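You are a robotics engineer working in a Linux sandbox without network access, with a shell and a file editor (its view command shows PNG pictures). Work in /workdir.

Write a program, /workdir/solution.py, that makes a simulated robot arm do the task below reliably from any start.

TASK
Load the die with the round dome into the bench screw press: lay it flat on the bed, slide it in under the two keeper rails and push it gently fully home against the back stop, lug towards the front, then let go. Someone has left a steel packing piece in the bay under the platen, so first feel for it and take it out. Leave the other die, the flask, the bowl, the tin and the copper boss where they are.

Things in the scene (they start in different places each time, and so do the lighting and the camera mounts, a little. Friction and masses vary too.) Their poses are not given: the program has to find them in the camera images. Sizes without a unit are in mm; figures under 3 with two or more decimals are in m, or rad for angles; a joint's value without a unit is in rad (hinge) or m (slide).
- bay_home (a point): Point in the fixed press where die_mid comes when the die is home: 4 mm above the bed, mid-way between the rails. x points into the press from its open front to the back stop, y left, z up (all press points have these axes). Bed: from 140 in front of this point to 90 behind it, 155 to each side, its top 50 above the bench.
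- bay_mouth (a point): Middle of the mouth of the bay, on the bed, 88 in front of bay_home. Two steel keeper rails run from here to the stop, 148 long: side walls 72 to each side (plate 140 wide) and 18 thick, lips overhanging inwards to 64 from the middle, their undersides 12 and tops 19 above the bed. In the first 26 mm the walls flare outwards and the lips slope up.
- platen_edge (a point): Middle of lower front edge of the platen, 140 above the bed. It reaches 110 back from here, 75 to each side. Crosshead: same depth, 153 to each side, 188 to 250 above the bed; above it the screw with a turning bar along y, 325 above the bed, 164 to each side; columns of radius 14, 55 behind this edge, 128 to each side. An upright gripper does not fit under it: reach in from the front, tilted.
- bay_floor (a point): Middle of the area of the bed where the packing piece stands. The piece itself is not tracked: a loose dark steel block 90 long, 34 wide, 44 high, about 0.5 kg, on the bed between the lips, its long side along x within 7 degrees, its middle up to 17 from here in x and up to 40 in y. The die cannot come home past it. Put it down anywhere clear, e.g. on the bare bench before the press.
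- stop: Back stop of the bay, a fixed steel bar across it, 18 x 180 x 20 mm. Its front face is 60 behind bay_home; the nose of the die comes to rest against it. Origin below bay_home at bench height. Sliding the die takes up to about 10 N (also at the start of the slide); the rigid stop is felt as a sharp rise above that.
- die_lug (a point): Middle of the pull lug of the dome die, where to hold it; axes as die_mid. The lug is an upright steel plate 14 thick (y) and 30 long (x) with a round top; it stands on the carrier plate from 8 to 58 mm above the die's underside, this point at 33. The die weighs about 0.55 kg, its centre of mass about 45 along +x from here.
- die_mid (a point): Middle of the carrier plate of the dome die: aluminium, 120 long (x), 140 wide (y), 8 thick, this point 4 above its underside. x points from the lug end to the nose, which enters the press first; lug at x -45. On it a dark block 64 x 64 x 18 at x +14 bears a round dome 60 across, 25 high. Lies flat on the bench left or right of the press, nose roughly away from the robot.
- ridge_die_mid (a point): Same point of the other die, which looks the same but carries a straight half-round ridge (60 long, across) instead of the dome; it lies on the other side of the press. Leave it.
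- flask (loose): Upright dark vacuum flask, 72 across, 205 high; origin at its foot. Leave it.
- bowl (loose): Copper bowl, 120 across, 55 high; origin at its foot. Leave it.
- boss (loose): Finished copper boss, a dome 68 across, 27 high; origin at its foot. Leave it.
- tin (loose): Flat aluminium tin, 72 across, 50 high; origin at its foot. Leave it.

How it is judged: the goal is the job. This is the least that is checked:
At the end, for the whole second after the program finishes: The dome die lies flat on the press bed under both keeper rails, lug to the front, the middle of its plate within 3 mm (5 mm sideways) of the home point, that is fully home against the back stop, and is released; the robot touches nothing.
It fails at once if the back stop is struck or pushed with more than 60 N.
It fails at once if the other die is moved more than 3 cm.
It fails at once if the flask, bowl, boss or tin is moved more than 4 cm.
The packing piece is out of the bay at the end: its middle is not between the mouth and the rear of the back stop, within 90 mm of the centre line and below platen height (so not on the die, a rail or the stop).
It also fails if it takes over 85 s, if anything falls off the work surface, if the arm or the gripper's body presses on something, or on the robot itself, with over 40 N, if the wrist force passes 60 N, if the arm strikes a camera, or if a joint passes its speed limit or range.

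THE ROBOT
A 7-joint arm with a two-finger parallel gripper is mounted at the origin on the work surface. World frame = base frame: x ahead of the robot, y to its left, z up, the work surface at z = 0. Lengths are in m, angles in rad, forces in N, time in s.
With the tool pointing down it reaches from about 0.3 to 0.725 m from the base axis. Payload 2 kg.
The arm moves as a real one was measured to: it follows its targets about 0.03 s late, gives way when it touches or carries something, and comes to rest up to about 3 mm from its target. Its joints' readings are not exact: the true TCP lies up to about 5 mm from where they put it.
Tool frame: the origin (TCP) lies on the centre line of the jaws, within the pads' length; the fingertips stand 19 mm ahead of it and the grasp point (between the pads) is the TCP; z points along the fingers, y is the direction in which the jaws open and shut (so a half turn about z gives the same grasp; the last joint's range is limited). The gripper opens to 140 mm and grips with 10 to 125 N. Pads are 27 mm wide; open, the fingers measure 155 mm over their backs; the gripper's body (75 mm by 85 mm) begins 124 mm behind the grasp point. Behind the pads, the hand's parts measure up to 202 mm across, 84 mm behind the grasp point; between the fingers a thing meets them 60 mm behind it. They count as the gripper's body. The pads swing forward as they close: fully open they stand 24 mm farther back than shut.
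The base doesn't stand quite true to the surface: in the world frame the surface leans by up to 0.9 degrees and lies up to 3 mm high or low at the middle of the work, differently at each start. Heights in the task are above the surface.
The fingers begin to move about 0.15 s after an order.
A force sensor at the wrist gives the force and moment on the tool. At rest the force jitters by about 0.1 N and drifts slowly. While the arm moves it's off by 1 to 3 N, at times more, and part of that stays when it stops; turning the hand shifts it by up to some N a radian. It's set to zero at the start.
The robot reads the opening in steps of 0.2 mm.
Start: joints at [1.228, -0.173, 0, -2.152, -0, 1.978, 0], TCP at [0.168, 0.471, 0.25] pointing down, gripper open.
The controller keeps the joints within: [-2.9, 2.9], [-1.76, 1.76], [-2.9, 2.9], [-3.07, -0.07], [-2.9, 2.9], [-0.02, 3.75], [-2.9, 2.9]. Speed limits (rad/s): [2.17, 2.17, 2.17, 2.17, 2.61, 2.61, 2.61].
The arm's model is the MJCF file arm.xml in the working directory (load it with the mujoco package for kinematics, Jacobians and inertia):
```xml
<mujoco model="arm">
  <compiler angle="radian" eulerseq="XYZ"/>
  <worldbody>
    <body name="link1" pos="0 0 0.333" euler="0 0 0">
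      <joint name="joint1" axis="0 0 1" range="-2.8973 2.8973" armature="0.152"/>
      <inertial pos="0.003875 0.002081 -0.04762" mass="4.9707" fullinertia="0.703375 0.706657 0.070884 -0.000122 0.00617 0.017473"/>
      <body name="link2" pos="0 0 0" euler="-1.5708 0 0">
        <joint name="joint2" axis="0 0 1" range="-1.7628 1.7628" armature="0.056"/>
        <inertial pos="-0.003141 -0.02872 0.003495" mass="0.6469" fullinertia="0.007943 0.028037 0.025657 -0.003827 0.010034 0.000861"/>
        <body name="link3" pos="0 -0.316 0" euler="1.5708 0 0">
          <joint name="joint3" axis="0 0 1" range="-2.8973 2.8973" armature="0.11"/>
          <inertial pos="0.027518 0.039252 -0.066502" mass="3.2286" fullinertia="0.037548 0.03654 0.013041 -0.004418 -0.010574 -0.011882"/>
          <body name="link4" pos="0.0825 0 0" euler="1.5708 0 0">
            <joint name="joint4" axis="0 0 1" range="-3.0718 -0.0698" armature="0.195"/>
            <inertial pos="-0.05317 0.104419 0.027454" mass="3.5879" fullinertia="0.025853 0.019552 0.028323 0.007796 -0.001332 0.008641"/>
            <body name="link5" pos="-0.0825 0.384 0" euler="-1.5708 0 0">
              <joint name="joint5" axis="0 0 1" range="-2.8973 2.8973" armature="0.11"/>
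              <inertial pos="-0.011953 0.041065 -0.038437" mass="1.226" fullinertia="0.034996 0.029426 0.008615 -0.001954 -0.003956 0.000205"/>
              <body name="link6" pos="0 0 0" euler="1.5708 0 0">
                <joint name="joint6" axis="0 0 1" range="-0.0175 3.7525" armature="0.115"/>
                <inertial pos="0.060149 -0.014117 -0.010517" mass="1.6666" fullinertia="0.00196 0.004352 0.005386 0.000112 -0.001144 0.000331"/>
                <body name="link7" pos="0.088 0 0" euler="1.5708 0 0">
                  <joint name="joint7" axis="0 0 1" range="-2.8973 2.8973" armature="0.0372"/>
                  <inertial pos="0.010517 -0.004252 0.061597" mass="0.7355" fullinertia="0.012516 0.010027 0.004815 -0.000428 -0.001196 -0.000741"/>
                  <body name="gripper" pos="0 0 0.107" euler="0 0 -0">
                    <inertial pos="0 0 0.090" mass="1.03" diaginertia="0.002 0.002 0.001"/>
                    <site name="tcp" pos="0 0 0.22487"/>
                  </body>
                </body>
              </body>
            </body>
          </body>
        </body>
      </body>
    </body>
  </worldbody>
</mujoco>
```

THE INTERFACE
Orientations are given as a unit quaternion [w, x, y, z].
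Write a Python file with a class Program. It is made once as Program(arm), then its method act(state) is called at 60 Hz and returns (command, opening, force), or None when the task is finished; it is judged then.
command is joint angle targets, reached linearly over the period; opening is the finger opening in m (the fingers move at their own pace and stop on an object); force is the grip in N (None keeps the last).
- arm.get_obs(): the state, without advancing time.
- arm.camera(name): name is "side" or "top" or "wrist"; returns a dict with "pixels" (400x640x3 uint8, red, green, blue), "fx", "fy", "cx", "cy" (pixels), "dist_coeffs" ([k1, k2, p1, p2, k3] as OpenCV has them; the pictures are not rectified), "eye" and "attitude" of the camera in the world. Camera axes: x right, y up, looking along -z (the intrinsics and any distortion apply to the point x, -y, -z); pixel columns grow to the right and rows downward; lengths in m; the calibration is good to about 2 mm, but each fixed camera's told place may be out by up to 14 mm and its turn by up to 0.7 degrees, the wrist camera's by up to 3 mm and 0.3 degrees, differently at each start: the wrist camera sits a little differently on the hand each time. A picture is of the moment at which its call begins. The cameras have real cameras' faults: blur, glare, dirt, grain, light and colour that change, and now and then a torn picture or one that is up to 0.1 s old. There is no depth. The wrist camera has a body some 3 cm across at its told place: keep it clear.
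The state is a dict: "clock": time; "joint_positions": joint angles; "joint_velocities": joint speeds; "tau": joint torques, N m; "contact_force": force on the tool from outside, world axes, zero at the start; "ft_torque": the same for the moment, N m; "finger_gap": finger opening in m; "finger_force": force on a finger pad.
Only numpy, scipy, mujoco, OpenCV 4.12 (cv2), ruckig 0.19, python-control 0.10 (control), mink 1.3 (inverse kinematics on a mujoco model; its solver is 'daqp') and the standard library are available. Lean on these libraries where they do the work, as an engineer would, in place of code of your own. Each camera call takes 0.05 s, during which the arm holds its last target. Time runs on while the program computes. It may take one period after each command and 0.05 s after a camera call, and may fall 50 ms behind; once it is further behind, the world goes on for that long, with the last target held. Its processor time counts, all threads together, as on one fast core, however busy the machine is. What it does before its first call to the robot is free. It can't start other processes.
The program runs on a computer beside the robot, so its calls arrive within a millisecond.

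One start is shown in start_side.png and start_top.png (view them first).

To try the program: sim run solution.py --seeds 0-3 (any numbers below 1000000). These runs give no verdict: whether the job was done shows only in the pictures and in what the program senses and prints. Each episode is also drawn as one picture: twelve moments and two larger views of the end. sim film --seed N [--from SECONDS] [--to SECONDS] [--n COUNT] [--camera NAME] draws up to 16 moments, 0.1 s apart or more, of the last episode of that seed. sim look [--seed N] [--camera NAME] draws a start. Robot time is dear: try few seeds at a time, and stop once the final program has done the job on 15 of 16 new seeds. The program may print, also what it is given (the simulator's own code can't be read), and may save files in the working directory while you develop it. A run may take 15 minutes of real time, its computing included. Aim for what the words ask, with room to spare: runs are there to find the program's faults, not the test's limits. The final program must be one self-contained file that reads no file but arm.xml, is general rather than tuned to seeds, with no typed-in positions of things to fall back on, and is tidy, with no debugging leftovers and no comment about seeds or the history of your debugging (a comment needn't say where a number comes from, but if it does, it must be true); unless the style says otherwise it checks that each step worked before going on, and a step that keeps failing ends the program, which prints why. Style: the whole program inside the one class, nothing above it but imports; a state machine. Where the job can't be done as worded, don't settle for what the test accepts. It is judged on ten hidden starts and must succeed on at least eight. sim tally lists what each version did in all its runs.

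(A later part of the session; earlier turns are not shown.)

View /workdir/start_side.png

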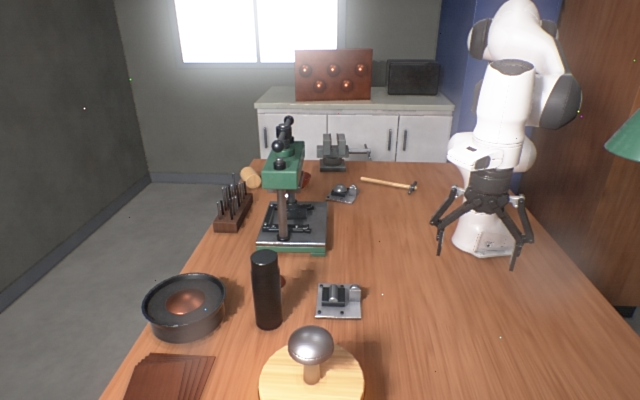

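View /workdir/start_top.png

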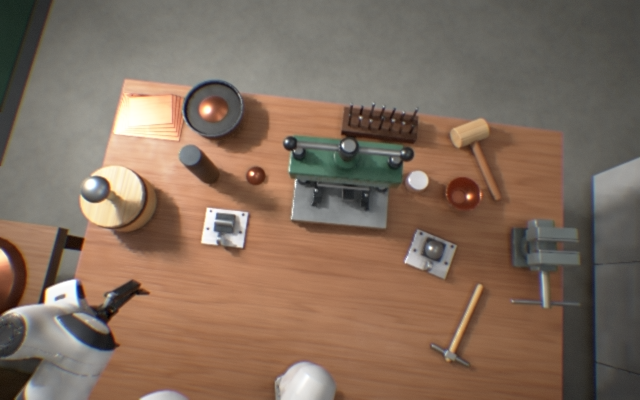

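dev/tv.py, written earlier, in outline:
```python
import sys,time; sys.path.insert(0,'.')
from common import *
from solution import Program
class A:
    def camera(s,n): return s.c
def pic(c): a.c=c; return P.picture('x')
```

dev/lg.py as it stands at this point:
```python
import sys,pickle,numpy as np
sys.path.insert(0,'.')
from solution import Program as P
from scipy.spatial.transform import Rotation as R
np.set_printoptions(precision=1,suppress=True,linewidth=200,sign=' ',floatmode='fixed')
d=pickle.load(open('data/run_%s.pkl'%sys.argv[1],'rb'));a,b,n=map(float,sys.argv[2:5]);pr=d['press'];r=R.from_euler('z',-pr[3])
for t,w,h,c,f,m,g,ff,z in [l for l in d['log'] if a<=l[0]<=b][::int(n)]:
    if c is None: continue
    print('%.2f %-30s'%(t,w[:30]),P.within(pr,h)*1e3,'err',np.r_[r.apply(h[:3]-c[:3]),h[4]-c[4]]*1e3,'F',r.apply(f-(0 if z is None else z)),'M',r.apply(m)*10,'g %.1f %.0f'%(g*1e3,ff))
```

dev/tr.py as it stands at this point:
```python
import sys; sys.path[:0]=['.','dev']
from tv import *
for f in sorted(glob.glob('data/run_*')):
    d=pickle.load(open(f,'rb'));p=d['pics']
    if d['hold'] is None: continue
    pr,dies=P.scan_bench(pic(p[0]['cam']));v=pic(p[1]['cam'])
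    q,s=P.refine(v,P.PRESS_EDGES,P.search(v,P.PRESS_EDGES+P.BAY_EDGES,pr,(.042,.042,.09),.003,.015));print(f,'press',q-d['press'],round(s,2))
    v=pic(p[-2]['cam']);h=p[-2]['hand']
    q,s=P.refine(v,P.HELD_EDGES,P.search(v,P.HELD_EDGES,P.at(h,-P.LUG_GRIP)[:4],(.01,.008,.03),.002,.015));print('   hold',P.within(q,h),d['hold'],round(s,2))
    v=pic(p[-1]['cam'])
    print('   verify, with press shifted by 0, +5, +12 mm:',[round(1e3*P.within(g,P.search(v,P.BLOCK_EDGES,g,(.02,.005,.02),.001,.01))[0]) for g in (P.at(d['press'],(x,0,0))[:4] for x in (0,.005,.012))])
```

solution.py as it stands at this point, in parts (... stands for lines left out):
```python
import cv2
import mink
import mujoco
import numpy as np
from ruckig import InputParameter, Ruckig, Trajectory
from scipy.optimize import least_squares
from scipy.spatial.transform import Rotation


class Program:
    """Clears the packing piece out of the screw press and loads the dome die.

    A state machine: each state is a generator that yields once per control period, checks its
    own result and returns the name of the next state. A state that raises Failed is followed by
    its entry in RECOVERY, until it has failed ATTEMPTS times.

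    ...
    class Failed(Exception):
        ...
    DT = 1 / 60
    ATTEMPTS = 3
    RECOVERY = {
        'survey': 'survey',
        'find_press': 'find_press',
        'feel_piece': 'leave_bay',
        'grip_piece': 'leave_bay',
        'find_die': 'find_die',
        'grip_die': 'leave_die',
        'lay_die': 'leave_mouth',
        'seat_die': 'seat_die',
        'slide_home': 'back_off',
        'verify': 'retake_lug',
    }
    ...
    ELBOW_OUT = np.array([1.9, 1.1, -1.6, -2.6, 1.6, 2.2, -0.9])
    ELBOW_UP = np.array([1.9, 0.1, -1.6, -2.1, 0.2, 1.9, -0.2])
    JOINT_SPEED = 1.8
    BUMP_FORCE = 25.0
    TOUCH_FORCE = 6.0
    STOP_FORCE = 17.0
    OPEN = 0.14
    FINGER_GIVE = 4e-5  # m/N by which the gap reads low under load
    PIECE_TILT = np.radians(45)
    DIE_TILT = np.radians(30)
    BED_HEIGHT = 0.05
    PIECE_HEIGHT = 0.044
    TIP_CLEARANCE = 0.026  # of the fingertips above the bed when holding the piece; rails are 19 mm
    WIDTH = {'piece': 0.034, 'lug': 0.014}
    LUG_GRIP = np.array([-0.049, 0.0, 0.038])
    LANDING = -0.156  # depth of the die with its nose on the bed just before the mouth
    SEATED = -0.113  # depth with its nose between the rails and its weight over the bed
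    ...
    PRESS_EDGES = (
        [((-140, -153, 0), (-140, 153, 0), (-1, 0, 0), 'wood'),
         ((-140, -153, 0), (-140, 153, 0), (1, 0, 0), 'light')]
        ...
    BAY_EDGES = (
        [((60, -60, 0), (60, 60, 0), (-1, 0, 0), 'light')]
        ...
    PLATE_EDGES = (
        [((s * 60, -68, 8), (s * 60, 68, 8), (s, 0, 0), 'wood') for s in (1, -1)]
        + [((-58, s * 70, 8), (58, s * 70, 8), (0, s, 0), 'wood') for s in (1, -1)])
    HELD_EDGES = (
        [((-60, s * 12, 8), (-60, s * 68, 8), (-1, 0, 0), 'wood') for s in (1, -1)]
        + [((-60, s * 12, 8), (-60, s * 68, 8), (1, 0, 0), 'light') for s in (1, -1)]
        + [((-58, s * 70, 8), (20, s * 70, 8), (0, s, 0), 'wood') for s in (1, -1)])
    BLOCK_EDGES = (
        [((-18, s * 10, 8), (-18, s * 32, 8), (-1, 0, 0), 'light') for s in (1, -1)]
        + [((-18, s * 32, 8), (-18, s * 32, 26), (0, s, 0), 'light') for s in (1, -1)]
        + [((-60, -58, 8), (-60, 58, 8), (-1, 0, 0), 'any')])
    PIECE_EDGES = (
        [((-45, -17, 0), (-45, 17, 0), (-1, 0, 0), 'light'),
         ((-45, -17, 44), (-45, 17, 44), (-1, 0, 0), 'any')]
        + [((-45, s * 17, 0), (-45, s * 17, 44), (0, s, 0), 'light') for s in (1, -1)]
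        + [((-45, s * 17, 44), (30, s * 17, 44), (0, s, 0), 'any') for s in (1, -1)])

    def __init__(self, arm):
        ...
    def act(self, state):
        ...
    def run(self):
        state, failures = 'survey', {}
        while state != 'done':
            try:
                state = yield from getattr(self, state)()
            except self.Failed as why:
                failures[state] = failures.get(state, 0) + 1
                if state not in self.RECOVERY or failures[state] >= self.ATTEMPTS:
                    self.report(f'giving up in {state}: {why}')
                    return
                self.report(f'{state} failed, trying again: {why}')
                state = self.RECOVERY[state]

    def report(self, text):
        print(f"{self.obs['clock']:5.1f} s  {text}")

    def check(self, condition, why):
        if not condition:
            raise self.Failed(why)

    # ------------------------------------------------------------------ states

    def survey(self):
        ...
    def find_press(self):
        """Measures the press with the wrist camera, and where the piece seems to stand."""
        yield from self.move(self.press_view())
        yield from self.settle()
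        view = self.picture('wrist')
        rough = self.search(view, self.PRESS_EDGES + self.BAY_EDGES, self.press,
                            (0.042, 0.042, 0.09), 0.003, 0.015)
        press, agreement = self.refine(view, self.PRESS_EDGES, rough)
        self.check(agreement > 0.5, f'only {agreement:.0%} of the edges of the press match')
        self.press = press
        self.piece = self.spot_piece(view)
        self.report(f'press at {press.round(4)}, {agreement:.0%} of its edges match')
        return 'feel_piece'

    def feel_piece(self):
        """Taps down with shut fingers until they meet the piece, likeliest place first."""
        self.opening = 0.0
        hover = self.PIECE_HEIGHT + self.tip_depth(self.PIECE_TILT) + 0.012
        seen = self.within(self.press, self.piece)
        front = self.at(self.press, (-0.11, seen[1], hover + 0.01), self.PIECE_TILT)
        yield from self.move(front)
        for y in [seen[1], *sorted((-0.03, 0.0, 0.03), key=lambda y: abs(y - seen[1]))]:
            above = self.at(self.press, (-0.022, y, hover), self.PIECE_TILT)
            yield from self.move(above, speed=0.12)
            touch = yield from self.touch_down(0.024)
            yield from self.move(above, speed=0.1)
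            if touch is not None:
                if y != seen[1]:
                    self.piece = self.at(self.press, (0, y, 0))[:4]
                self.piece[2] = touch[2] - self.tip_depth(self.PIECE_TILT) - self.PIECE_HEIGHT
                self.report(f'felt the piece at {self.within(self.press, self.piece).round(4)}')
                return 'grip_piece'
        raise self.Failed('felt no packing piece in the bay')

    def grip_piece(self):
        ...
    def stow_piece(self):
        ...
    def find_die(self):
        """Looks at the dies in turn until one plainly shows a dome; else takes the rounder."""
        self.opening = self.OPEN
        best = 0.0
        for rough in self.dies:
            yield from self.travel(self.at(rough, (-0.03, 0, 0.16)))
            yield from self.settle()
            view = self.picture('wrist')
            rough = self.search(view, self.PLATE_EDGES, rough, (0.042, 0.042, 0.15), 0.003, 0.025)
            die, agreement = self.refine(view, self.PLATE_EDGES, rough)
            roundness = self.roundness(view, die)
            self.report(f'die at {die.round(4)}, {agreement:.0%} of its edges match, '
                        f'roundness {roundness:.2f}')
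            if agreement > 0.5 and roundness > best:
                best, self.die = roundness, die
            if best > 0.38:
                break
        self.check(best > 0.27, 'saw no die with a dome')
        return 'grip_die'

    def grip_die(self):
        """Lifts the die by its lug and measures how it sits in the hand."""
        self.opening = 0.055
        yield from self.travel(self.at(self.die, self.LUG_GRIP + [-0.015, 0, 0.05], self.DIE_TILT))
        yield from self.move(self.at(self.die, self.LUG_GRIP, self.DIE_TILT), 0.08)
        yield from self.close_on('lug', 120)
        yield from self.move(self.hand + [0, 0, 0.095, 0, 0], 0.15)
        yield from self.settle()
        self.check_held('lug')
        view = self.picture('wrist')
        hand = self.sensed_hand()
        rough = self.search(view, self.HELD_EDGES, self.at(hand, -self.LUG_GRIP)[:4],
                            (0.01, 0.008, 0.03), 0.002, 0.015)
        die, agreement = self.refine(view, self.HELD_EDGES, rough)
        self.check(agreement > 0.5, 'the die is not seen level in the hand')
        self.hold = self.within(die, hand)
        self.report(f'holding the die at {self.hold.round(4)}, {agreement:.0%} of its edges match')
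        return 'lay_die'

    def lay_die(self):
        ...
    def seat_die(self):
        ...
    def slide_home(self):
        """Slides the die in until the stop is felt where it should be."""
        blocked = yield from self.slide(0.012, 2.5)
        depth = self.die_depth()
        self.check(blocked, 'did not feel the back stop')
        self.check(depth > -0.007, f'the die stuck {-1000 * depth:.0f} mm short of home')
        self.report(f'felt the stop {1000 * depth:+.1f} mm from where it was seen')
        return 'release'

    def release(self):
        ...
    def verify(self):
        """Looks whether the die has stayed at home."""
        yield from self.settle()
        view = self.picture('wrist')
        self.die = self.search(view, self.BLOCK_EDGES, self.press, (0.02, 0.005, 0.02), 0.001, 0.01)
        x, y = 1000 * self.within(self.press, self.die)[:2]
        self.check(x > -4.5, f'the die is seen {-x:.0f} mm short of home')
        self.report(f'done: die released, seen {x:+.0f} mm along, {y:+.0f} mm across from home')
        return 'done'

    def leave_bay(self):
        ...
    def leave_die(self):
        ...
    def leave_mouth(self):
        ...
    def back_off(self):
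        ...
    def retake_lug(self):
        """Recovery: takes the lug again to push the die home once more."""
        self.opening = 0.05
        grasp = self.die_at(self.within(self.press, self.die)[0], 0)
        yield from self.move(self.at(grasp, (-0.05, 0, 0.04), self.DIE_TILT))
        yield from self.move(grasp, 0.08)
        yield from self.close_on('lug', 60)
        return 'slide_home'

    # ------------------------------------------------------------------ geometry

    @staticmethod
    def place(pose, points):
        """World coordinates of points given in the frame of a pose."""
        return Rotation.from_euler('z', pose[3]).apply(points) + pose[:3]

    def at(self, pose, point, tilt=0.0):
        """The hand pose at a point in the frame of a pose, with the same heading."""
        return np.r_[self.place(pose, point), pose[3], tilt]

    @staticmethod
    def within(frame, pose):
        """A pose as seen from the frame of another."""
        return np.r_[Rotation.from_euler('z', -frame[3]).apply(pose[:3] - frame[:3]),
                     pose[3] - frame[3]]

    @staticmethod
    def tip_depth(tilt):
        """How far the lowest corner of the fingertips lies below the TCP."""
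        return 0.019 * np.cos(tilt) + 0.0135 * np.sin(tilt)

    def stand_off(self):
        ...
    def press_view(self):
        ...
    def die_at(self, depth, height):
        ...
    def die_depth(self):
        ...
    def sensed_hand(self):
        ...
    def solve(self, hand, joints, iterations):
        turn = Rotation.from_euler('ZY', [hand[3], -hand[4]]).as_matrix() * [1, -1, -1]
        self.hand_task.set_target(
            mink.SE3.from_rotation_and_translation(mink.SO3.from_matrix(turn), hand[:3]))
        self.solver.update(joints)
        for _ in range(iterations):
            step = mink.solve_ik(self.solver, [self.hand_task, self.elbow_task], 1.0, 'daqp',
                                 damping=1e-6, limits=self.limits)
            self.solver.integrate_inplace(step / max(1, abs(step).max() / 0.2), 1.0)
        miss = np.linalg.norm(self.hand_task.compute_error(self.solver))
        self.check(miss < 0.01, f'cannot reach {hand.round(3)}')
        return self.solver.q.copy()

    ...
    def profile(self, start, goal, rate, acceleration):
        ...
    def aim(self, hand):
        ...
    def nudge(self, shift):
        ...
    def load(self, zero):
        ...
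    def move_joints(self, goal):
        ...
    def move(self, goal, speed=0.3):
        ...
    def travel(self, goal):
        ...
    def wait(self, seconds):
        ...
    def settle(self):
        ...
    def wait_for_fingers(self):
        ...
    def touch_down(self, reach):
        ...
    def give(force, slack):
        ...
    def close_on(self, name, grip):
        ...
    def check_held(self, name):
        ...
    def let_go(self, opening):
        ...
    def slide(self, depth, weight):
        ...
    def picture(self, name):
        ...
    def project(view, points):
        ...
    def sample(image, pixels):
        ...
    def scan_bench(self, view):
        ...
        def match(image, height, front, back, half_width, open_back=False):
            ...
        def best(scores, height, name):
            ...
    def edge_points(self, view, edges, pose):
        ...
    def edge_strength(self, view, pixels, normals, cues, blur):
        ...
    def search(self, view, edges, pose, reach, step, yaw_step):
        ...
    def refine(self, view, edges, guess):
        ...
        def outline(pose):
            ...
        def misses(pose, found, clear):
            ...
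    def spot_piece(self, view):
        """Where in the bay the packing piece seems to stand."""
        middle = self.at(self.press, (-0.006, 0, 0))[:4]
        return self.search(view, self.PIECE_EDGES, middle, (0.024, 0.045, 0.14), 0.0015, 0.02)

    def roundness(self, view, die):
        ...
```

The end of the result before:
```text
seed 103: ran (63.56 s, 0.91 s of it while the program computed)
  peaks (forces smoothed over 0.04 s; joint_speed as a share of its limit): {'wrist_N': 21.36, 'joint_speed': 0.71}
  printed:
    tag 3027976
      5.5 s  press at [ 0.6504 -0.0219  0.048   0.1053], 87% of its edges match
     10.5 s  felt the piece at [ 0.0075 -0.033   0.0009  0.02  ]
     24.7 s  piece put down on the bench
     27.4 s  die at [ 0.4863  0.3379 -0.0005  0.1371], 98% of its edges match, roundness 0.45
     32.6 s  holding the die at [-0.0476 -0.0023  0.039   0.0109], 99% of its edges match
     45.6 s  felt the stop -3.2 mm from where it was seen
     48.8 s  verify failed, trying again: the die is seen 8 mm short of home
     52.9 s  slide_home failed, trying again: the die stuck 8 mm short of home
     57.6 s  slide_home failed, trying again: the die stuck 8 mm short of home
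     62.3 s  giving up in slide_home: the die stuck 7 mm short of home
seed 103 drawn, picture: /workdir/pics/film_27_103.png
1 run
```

```bash
cd /workdir; cat > dev/vv.py <<'E'
import sys; sys.path[:0]=['.','dev']
from tv import *
ims=[]
for f in sorted(glob.glob('data/run_*')):
    d=pickle.load(open(f,'rb'));p=d['pics'];q=d['press']
    w=pic(p[-1]['cam']);r=P.search(w,P.BLOCK_EDGES,q,(.02,.005,.02),.001,.01);print(f,P.within(q,r)*1e3)
    im=cv2.resize(w['pixels'],None,fx=2,fy=2,interpolation=cv2.INTER_CUBIC);draw(w,im,q,P.PRESS_EDGES,(0,255,0));draw(w,im,r,P.BLOCK_EDGES,(255,0,0));ims.append(cv2.resize(im[380:660,420:880],None,fx=1.8,fy=1.8))
save('pics/a.png',np.vstack([np.hstack(ims[i:i+2]) for i in range(0,8,2)]))
E
python dev/vv.py; python dev/lg.py 3027976 44.4 46.9 6
```

View /workdir/pics/a.png

```text
data/run_2751170.pkl [  0.   0.   0. -10.]
data/run_3005105.pkl [ 0. -1.  0. 10.]
data/run_3027976.pkl [-8.  1.  0.  0.]
data/run_3033211.pkl [ 1. -2.  0.  0.]
data/run_3042830.pkl [  0.   1.   0. -10.]
data/run_3052623.pkl [-1. -2.  0.  0.]
data/run_3169992.pkl [ 4.  0.  0. 20.]
data/run_3407559.pkl [-0. -1.  0.  0.]
44.41 slide_home/slide               [-56.0  -1.4  41.6  11.2] err [-1.1 -0.4  1.8  2.3] F [-1.5 -0.1  3.7] M [ 0.1 11.2 -1.2] g 11.9 62
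44.51 slide_home/slide               [-55.1  -1.4  41.6  11.1] err [-1.2 -0.4  1.9  2.3] F [-1.8  0.1  3.8] M [ 0.2 11.3 -1.1] g 11.9 62
44.61 slide_home/slide               [-54.1  -1.4  41.6  11.1] err [-1.2 -0.4  1.9  2.3] F [-1.8  0.2  3.7] M [ 0.2 11.4 -1.2] g 11.9 62
44.71 slide_home/slide               [-53.1  -1.4  41.6  11.1] err [-1.2 -0.4  1.9  2.4] F [-1.9  0.3  3.9] M [ 0.3 11.2 -1.0] g 11.9 62
44.81 slide_home/slide               [-52.0  -1.3  41.6  11.2] err [-1.2 -0.4  1.9  2.4] F [-1.8  0.2  3.7] M [ 0.3 11.2 -1.1] g 11.9 62
44.91 slide_home/slide               [-51.7  -1.3  41.6  10.6] err [-1.9 -0.3  1.9  1.3] F [-4.1  0.7  5.5] M [ 1.8 14.7 -0.8] g 11.9 63
45.01 slide_home/slide               [-51.6  -1.3  41.6  10.3] err [-2.8 -0.3  1.9  0.6] F [-5.9  1.4  6.1] M [ 3.6 18.1 -0.2] g 11.9 63
45.11 slide_home/slide               [-51.5  -1.3  41.6   9.6] err [-3.6 -0.3  1.9 -0.3] F [-7.8  2.2  7.1] M [  5.2  21.4   0.1] g 11.9 63
45.21 slide_home/slide               [-51.3  -1.3  41.6   8.9] err [-4.5 -0.3  1.9 -1.3] F [-9.8  2.4  8.3] M [  6.7  24.5   0.3] g 11.9 63
45.31 slide_home/slide               [-51.2  -1.3  41.7   8.3] err [-5.3 -0.4  1.9 -2.2] F [-11.8   2.9   9.4] M [  8.0  27.6   0.4] g 11.9 63
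45.41 slide_home/slide               [-51.0  -1.2  41.7   7.7] err [-6.2 -0.6  2.0 -3.2] F [-13.6   3.3  10.5] M [  8.9  30.7   0.3] g 11.9 64
45.51 slide_home/slide               [-50.9  -1.2  41.7   7.2] err [-7.1 -0.8  2.0 -4.2] F [-15.4   3.4  11.1] M [  9.4  33.7   0.2] g 11.9 64
45.61 slide_home/slide               [-50.8  -1.1  41.7   6.8] err [-8.0 -1.0  2.0 -5.3] F [-17.1   3.7  12.0] M [  9.7  36.8   0.2] g 11.9 64
45.71 release                        [-50.9  -1.1  41.7   6.7] err [-6.8 -1.0  2.0 -5.8] F [-16.8   3.5  12.1] M [  9.3  35.6   0.0] g 11.9 64
45.81 release                        [-50.9  -1.2  41.7   6.6] err [-5.6 -1.0  1.9 -5.9] F [-15.3   3.6  11.7] M [  9.4  32.0   0.4] g 11.9 64
45.91 release                        [-51.0  -1.2  41.6   6.4] err [-4.5 -1.0  1.9 -5.9] F [-12.9   3.2  10.6] M [ 8.6 26.9 -0.1] g 11.9 64
46.01 release                        [-51.0  -1.2  41.6   5.9] err [-3.3 -1.0  1.9 -5.7] F [-10.8   3.2   9.6] M [ 7.9 23.0 -0.1] g 11.9 63
46.11 release                        [-51.0  -1.2  41.6   5.2] err [-2.2 -1.0  1.9 -4.6] F [-7.4  2.3  6.8] M [ 5.1 18.2 -1.4] g 11.9 63
46.21 release/let_go/wait_for_finger [-51.1  -1.3  41.6   5.5] err [-1.5 -1.1  1.9 -3.4] F [-5.1  1.4  5.7] M [ 3.2 14.3 -2.2] g 11.9 63
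46.31 release/let_go/wait_for_finger [-51.1  -1.3  41.6   5.7] err [-1.5 -1.1  1.9 -2.9] F [-5.3  1.4  5.7] M [ 3.2 14.7 -2.2] g 11.9 63
46.41 release/let_go/wait_for_finger [-51.4  -0.8  40.3   9.0] err [-1.8 -0.6  0.6 -4.5] F [-0.1 -0.1 -0.0] M [-0.3 12.3 -1.2] g 26.0 0
46.51 release/let_go/wait_for_finger [-51.4   0.3  38.6   9.9] err [-1.7  0.5 -1.1 -5.7] F [ 0.2  0.4 -0.3] M [ 0.2 12.3 -0.8] g 49.0 0
46.61 release/let_go/wait_for_finger [-51.2  -0.2  38.9   9.8] err [-1.5 -0.0 -0.8 -5.0] F [ 0.3 -0.0  0.2] M [-0.2 11.7 -1.1] g 49.9 0
46.71 release/move                   [-51.2  -0.4  38.9   9.6] err [-1.1 -0.2 -1.1 -5.0] F [ 0.2  0.0  0.0] M [-0.2 11.9 -1.1] g 49.9 0
46.81 release/move                   [-51.1  -0.7  39.4   9.1] err [ 2.4 -0.5 -3.2 -4.1] F [ 1.2  0.3 -0.9] M [ 0.4 11.8 -0.8] g 49.9 0
```

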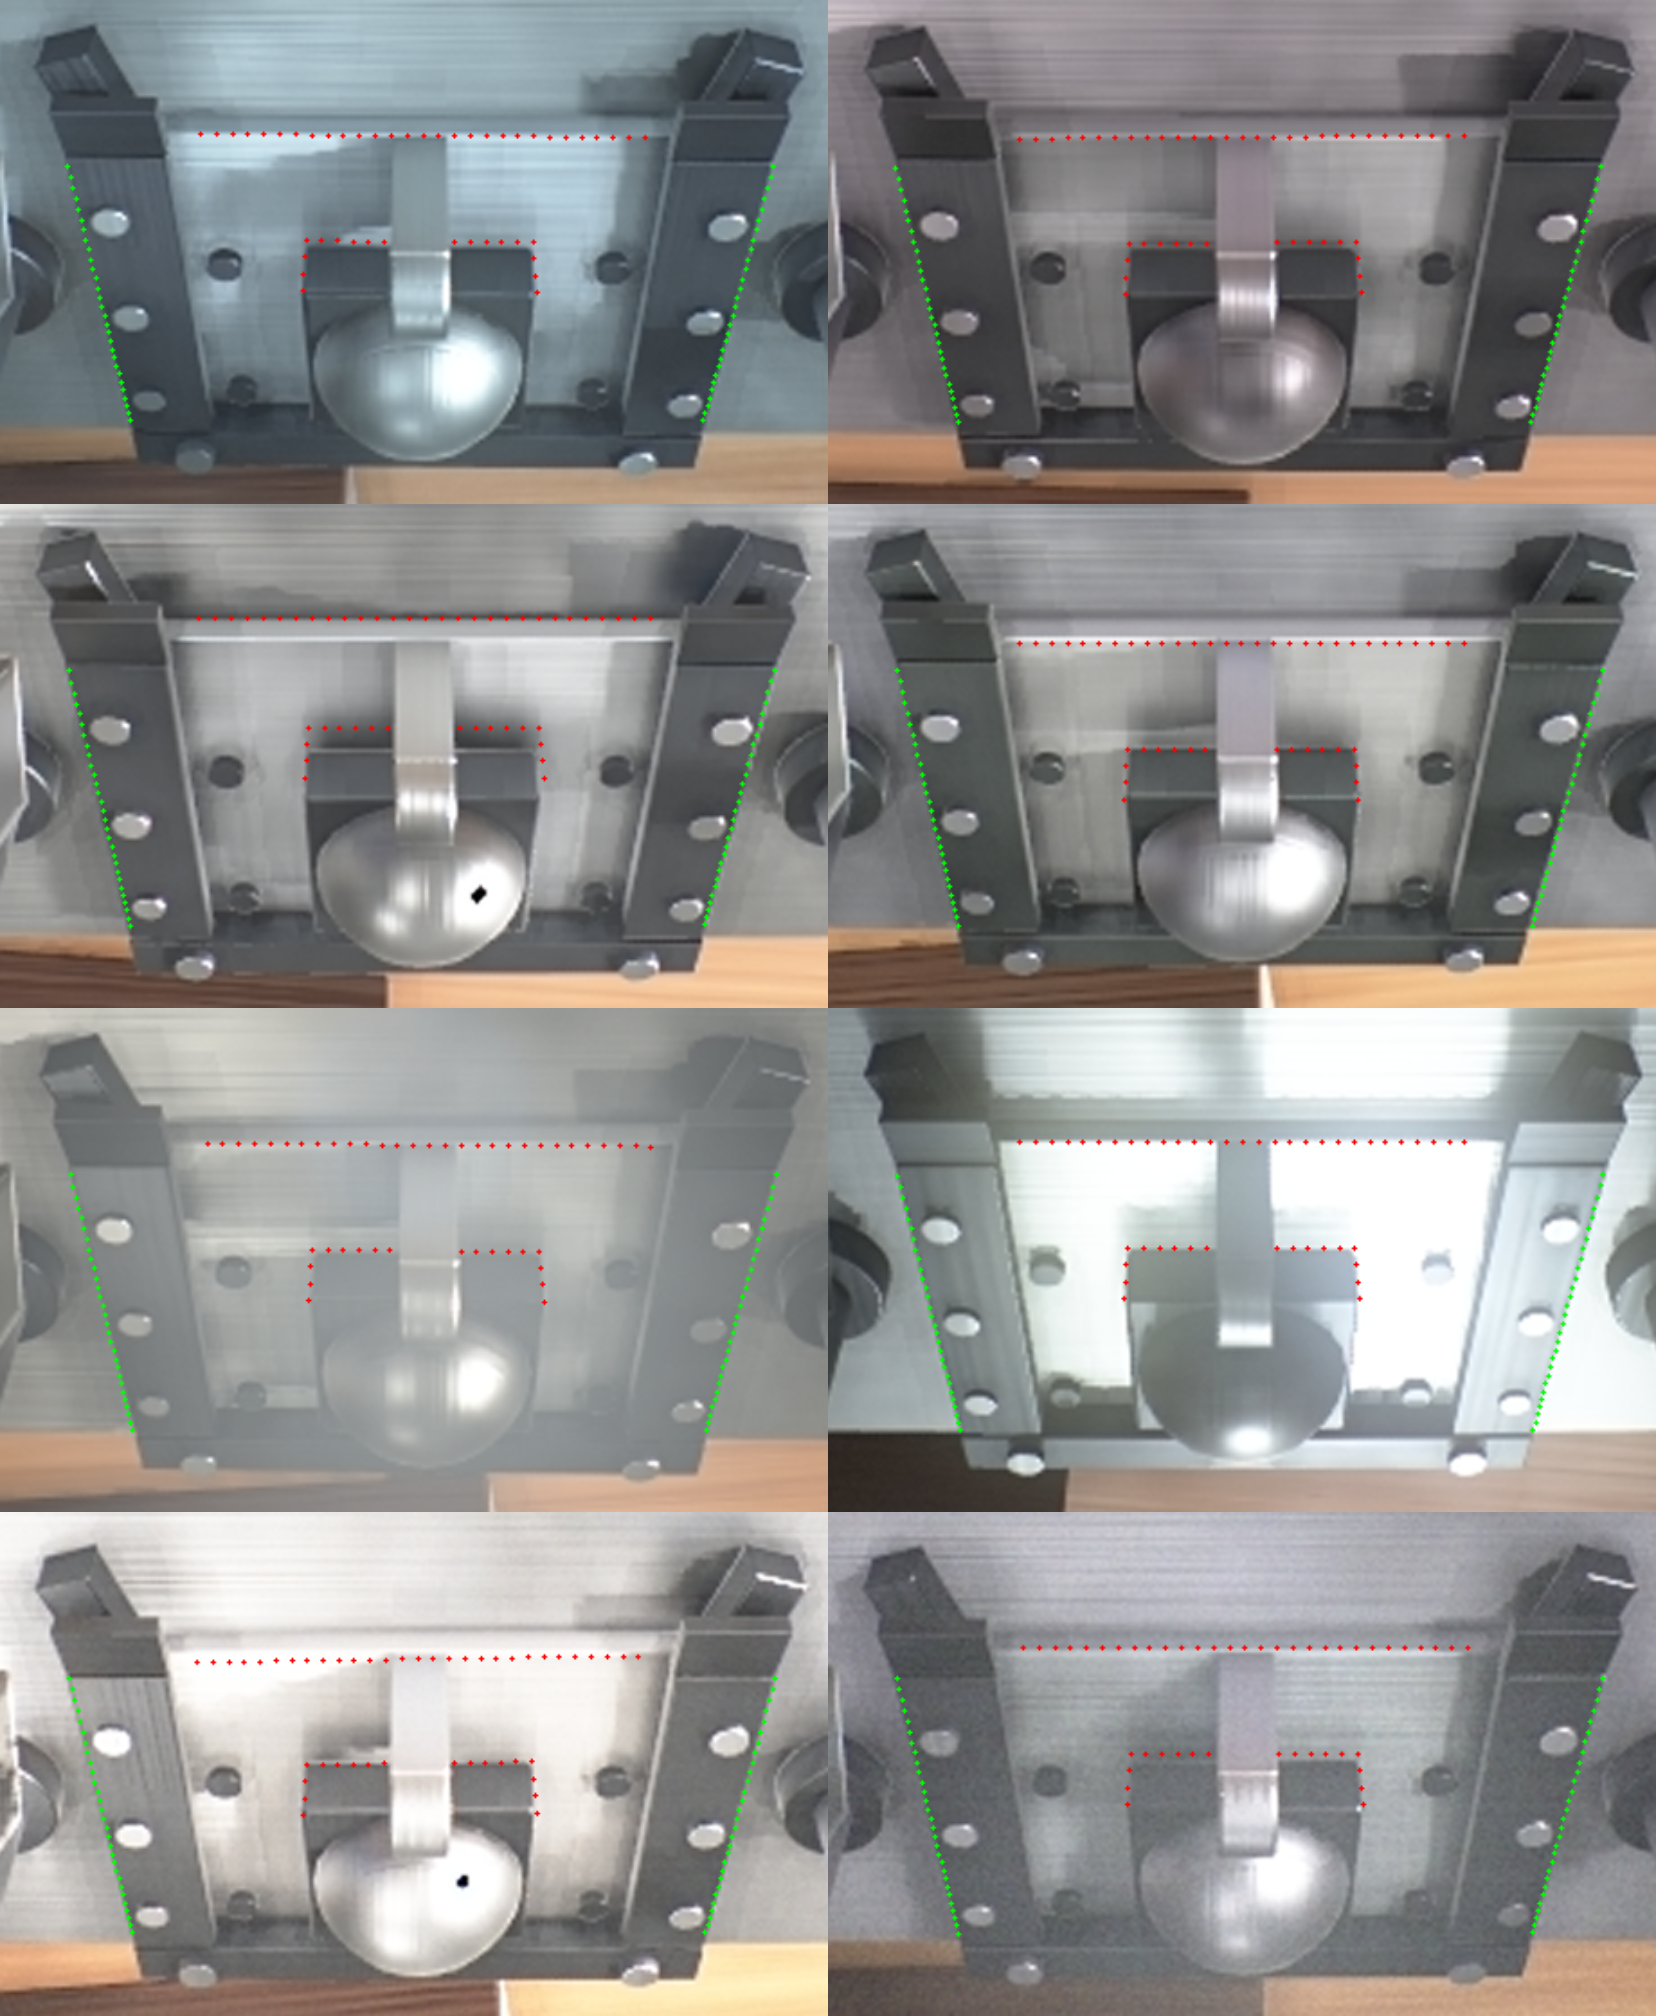

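```bash
cd /workdir; cat > dev/bolt.py <<'E'
import sys; sys.path[:0]=['.','dev']
from tv import *
def ring(x,y,z,r):
    a=np.radians(np.arange(0,360,45));c,s=np.cos(a),np.sin(a)
    return [((x+r*i+3.2*j,y+r*j-3.2*i,z),(x+r*i-3.2*j,y+r*j+3.2*i,z),(i,j,0),'light') for i,j in zip(c,s)]
for f in sorted(glob.glob('data/view*')):
    d=pickle.load(open(f,'rb')); p,dies=P.scan_bench(pic(d['top']))
    v=pic(d['w4']);q,s=P.refine(v,P.PLATE_EDGES,P.search(v,P.PLATE_EDGES,dies[1],(.036,.036,.15),.003,.025));o=[]
    for x0,y0 in ((-12,54),(-12,-54),(48,54),(48,-54)):
        x,y=np.mgrid[-9:9.1:.25,-9:9.1:.25];x+=x0;y+=y0
        I=P.sample(v['light'],P.project(v,P.place(q,np.c_[x.ravel(),y.ravel(),0*x.ravel()+11]/1e3)).reshape(*x.shape,2));m=I<(np.percentile(I,5)+np.percentile(I,70))/2
        o+=[x[m].mean(),y[m].mean(),np.sqrt(m.sum()/16/np.pi)]
    print(np.round(o,1))
E
python dev/bolt.py
```

```text
[-10.5  53.3   5.9 -10.1 -55.5   5.   49.9  54.8   5.3  50.2 -55.7   5.2]
[-10.   53.2   5.8  -9.9 -55.3   5.1  50.1  54.4   5.4  50.1 -55.5   5.1]
[-10.1  54.9   5.2  -9.9 -55.3   4.9  50.1  54.9   5.2  49.9 -55.3   4.9]
[ -9.9  54.    5.3  -9.6 -53.8   6.   50.1  54.4   5.3  49.7 -55.5   5.1]
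[-11.5  54.6   5.7 -11.5 -55.6   5.7  48.4  54.4   6.   49.6 -55.3   5.3]
[ -9.9  54.6   5.  -10.2 -55.    5.   50.   54.7   5.1  49.8 -55.    5. ]
```

```bash
cd /workdir; python - <<'E'
s=open('solution.py').read()
def rep(a,b):
    global s
    assert a in s,a
    s=s.replace(a,b)
i=s.index("    BLOCK_EDGES = (");j=s.index("    PIECE_EDGES")
s=s[:i]+'''    # The die in the bay: the rims of the two dark bolt heads nearest the lug, and the block.
    LOADED_EDGES = (
        [((-10 + 4 * c + 3 * s, y + 4 * s - 3 * c, 10), (-10 + 4 * c - 3 * s, y + 4 * s + 3 * c, 10),
          (c, s, 0), 'light') for y in (55, -55) for c, s in ((1, 0), (0, 1), (-1, 0), (0, -1))]
        + [((-18, s * 32, 10), (-18, s * 32, 24), (0, s, 0), 'light') for s in (1, -1)])
'''.replace("(-10 + 4 * c + 3 * s, y + 4 * s - 3 * c, 10), (-10 + 4 * c - 3 * s, y + 4 * s + 3 * c, 10)","(4 * c + 3 * s - 10, y + 4 * s - 3 * c, 10), (4 * c - 3 * s - 10, y + 4 * s + 3 * c, 10)")+s[j:]
rep("self.die = self.search(view, self.BLOCK_EDGES, self.press, (0.02, 0.005, 0.02), 0.001, 0.01)","self.die = self.search(view, self.LOADED_EDGES, self.press,\n                               (0.02, 0.005, 0.02), 0.001, 0.01)")
rep('''        """Recovery: takes the lug again to push the die home once more."""
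        self.opening = 0.05
        grasp = self.die_at(self.within(self.press, self.die)[0], 0)
''','''        """Recovery: takes the lug again to push the die home once more.

        The look may have been wrong, so the stop may be felt as soon as the die is pushed.
        """
        self.opening = 0.05
        self.hold[0] = self.LUG_GRIP[0] + max(self.within(self.press, self.die)[0], -0.01)
        grasp = self.die_at(0, 0)
''')
rep("self.slide(0.012, 2.5)","self.slide(0.02, 2.5)")
rep("""                    self.report(f'giving up in {state}: {why}')
""","""                    self.report(f'giving up in {state}: {why}')
                    if state == 'slide_home':
                        with suppress(self.Failed):
                            yield from self.release()
""")
rep("import cv2\n","from contextlib import suppress\n\nimport cv2\n")
rep("press at {press.round(4)}","press at {self.text(press)}");rep("{self.within(self.press, self.piece).round(4)}","{self.text(self.piece)}")
rep("{die.round(4)}","{self.text(die)}");rep("""f'holding the die at {self.hold.round(4)}, {agreement:.0%} of its edges match'""","""f'holding the die, the hand at {self.text(self.hold)} from it'""")
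rep("{hand.round(3)}","{self.text(hand)}")
rep("""    def check(self, condition""","""    @staticmethod
    def text(pose):
        x, y, z = 1000 * pose[:3]
        return f'({x:.1f}, {y:.1f}, {z:.1f}) mm, {np.degrees(pose[3]):.1f} deg'

    def check(self, condition""")
open('solution.py','w').write(s)
E
awk 'length>100{print FNR": "length}' solution.py
sed -i 's/BLOCK_EDGES/LOADED_EDGES/g' dev/*.py; python dev/tr.py | grep verify; python dev/vv.py
```

```text
   verify, with press shifted by 0, +5, +12 mm: [0, -5, -12]
   verify, with press shifted by 0, +5, +12 mm: [1, -4, -11]
   verify, with press shifted by 0, +5, +12 mm: [1, -4, -11]
   verify, with press shifted by 0, +5, +12 mm: [-2, -7, -14]
   verify, with press shifted by 0, +5, +12 mm: [-1, -6, -13]
   verify, with press shifted by 0, +5, +12 mm: [-7, -12, -19]
   verify, with press shifted by 0, +5, +12 mm: [3, -2, -9]
   verify, with press shifted by 0, +5, +12 mm: [1, -4, -11]
data/run_2751170.pkl [  0.   0.   0. -10.]
data/run_3005105.pkl [  1.  -1.   0. -10.]
data/run_3027976.pkl [  1.   0.   0. -20.]
data/run_3033211.pkl [-2. -2.  0.  0.]
data/run_3042830.pkl [ -1.   1.   0. -20.]
data/run_3052623.pkl [-7. -2.  0.  0.]
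data/run_3169992.pkl [  3.  -1.   0. -20.]
data/run_3407559.pkl [ 1. -1.  0.  0.]
```

```bash
cd /workdir; python - <<'E'
s=open('solution.py').read()
a="""        + [((-18, s * 32, 10), (-18, s * 32, 24), (0, s, 0), 'light') for s in (1, -1)])
"""
assert a in s
s=s.replace(a,"""        + [((-18, s * 32, 10), (-18, s * 32, 24), (0, s, 0), 'light') for s in (1, -1)]
        + [((-18, s * 12, 8), (-18, s * 30, 8), (-1, 0, 0), 'any') for s in (1, -1)]
        + [((-60, s * 15, z), (-60, s * 35, z), (-1, 0, 0), 'any') for s in (1, -1) for z in (0, 8)])
""".replace("'any') for s in (1, -1) for z in (0, 8)])","'any')\n           for s in (1, -1) for z in (0, 8)])"))
s=s.replace("the rims of the two dark bolt heads nearest the lug, and the block.","the two dark bolt heads nearest the lug, the block and the plate's end.")
open('solution.py','w').write(s)
E
cat > dev/vm.py <<'E'
import sys; sys.path[:0]=['.','dev']
from tv import *
for f in sorted(glob.glob('data/run_*')):
    d=pickle.load(open(f,'rb'));q=d['press'];w=pic(d['pics'][-1]['cam']);pts,n,c=P.edge_points(w,P.LOADED_EDGES,q)
    xs=np.arange(-14,9);S=[]
    for x in xs:
        S.append(max(P.edge_strength(w,np.array([P.project(w,P.place(q,pts+[x/1e3,y/1e3,0])) for y in range(-4,5)]),n,c,.6).mean(1)))
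    print(f[9:16],xs[np.argmax(S)],(np.array(S)*100).astype(int))
E
python dev/vm.py; python dev/vv.py; awk 'length>100{print FNR": "length}' solution.py
```

```text
2751170 0 [ 5  6  7  8  9 10 14 17 20 20 20 23 29 35 36 29 30 30 27 23 25 24 18]
3005105 0 [ 7  8  8 10 11 10 12 19 20 20 21 24 30 28 34 32 31 29 26 23 22 20 19]
3027976 0 [12 13 14 15 15 15 25 27 27 25 25 29 29 30 42 40 31 27 22 20 22 18 16]
3033211 0 [ 7  6  8 10 10 16 25 26 20 17 21 26 26 30 34 34 29 22 20 19 18 15 13]
3042830 -2 [ 2  2  3  4  6  5  6  8  9  9 11 12 14 13 13 13 13  9  7  7  8  7  5]
3052623 -1 [ 3  5  6  8 15 20 17 16 16 15 17 23 31 31 21 13 10  8 11 15 16 14  9]
3169992 4 [ 4  4  5  6  7  9 10 10 15 19 18 17 20 24 26 24 26 28 29 27 20 17 17]
3407559 0 [ 3  3  5  7  9  9  9 10 10 10 13 15 17 22 26 25 19 21 22 18 14 16 18]
data/run_2751170.pkl [  0.   0.   0. -10.]
data/run_3005105.pkl [ 0. -1.  0.  0.]
data/run_3027976.pkl [0. 0. 0. 0.]
data/run_3033211.pkl [  1.  -2.   0. -20.]
data/run_3042830.pkl [  0.   1.   0. -20.]
data/run_3052623.pkl [-1. -2.  0.  0.]
data/run_3169992.pkl [  3.  -1.   0. -20.]
data/run_3407559.pkl [ -0.  -1.   0. -10.]
```

```bash
cd /workdir; sed 's/^class Program:/class Base:/' solution.py > dev/f3.py; cat >> dev/f3.py <<'E'
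class Program(Base):
    once=True
    def search(s,v,e,*a):
        r=super().search(v,e,*a)
        if e is s.LOADED_EDGES and s.once: s.once=False; print('INJECT, real',s.within(s.press,r)); r=s.at(r,(-.009,0,0))[:4]
        return r
E
sim run dev/f3.py --seeds 103; sim run solution.py --seeds 200-203
```

```text
seed 103: ran (57.43 s, 0.91 s of it while the program computed)
  peaks (forces smoothed over 0.04 s; joint_speed as a share of its limit): {'wrist_N': 21.12, 'joint_speed': 0.71}
  printed:
      5.5 s  press at (650.4, -21.9, 48.0) mm, 6.0 deg, 87% of its edges match
     10.5 s  felt the piece at (661.4, -53.9, 48.8) mm, 7.2 deg
     24.7 s  piece put down on the bench
     27.4 s  die at (486.3, 337.9, -0.5) mm, 7.9 deg, 98% of its edges match, roundness 0.45
     32.6 s  holding the die, the hand at (-47.6, -2.3, 39.0) mm, 0.6 deg from it
     45.6 s  felt the stop -3.2 mm from where it was seen
    INJECT, real [3.64698066e-19 3.45022571e-18 0.00000000e+00 0.00000000e+00]
     48.8 s  verify failed, trying again: the die is seen 9 mm short of home
     52.9 s  felt the stop +0.3 mm from where it was seen
     56.0 s  done: die released, seen +1 mm along, +0 mm across from home
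seed 103 drawn, picture: /workdir/pics/film_28_103.png
1 run
seed 200: ran (52.38 s, 1.09 s of it while the program computed)
  peaks (forces smoothed over 0.04 s; joint_speed as a share of its limit): {'wrist_N': 21.42, 'joint_speed': 0.71}
  printed:
      5.5 s  press at (663.9, 9.9, 50.0) mm, -5.8 deg, 86% of its edges match
     10.5 s  felt the piece at (664.5, 15.9, 53.4) mm, -5.8 deg
     23.3 s  piece put down on the bench
     25.6 s  die at (445.9, 331.1, -0.2) mm, -13.3 deg, 97% of its edges match, roundness 0.16
     29.7 s  die at (442.4, -318.4, 1.4) mm, -8.8 deg, 98% of its edges match, roundness 0.44
     34.9 s  holding the die, the hand at (-49.6, 0.2, 39.9) mm, -0.2 deg from it
     47.9 s  felt the stop -1.1 mm from where it was seen
     50.9 s  done: die released, seen +3 mm along, -1 mm across from home
seed 201: ran (49.21 s, 0.99 s of it while the program computed)
  peaks (forces smoothed over 0.04 s; joint_speed as a share of its limit): {'wrist_N': 21.18, 'joint_speed': 0.71}
  printed:
      5.4 s  press at (683.2, 0.5, 47.8) mm, 0.9 deg, 82% of its edges match
     10.6 s  felt the piece at (683.2, 0.5, 49.2) mm, 0.9 deg
     23.8 s  piece put down on the bench
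     26.3 s  die at (497.5, 367.0, -0.2) mm, 1.4 deg, 97% of its edges match, roundness 0.50
     31.5 s  holding the die, the hand at (-48.8, -0.7, 38.0) mm, 0.2 deg from it
     44.7 s  felt the stop -1.7 mm from where it was seen
     47.8 s  done: die released, seen +0 mm along, +0 mm across from home
seed 202: ran (53.02 s, 0.97 s of it while the program computed)
  peaks (forces smoothed over 0.04 s; joint_speed as a share of its limit): {'wrist_N': 20.75, 'joint_speed': 0.71}
  printed:
      5.5 s  press at (655.2, -6.3, 46.4) mm, 3.1 deg, 89% of its edges match
     10.4 s  felt the piece at (642.0, -13.0, 48.4) mm, 7.7 deg
     23.9 s  piece put down on the bench
     26.5 s  die at (458.5, 363.9, -0.6) mm, -0.7 deg, 96% of its edges match, roundness 0.09
     30.8 s  die at (474.6, -351.4, -2.8) mm, 9.3 deg, 99% of its edges match, roundness 0.40
     36.0 s  holding the die, the hand at (-49.4, 0.1, 37.1) mm, -0.0 deg from it
     48.5 s  felt the stop -3.3 mm from where it was seen
     51.6 s  done: die released, seen +2 mm along, -0 mm across from home
seed 203: ran (48.37 s, 0.93 s of it while the program computed)
  peaks (forces smoothed over 0.04 s; joint_speed as a share of its limit): {'wrist_N': 20.95, 'joint_speed': 0.71}
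  printed:
      5.5 s  press at (673.2, -13.8, 49.3) mm, -4.8 deg, 74% of its edges match
     10.3 s  felt the piece at (666.7, 16.9, 53.0) mm, -4.8 deg
     23.2 s  piece put down on the bench
     25.6 s  die at (486.8, 362.6, -3.5) mm, -13.4 deg, 93% of its edges match, roundness 0.50
     30.7 s  holding the die, the hand at (-50.1, -0.7, 37.7) mm, -0.4 deg from it
     43.9 s  felt the stop -0.9 mm from where it was seen
     46.9 s  done: die released, seen +2 mm along, -2 mm across from home
seed 200 drawn, picture: /workdir/pics/film_32_200.png
seed 201 drawn, picture: /workdir/pics/film_32_201.png
seed 202 drawn, picture: /workdir/pics/film_32_202.png
seed 203 drawn, picture: /workdir/pics/film_32_203.png
4 run
```

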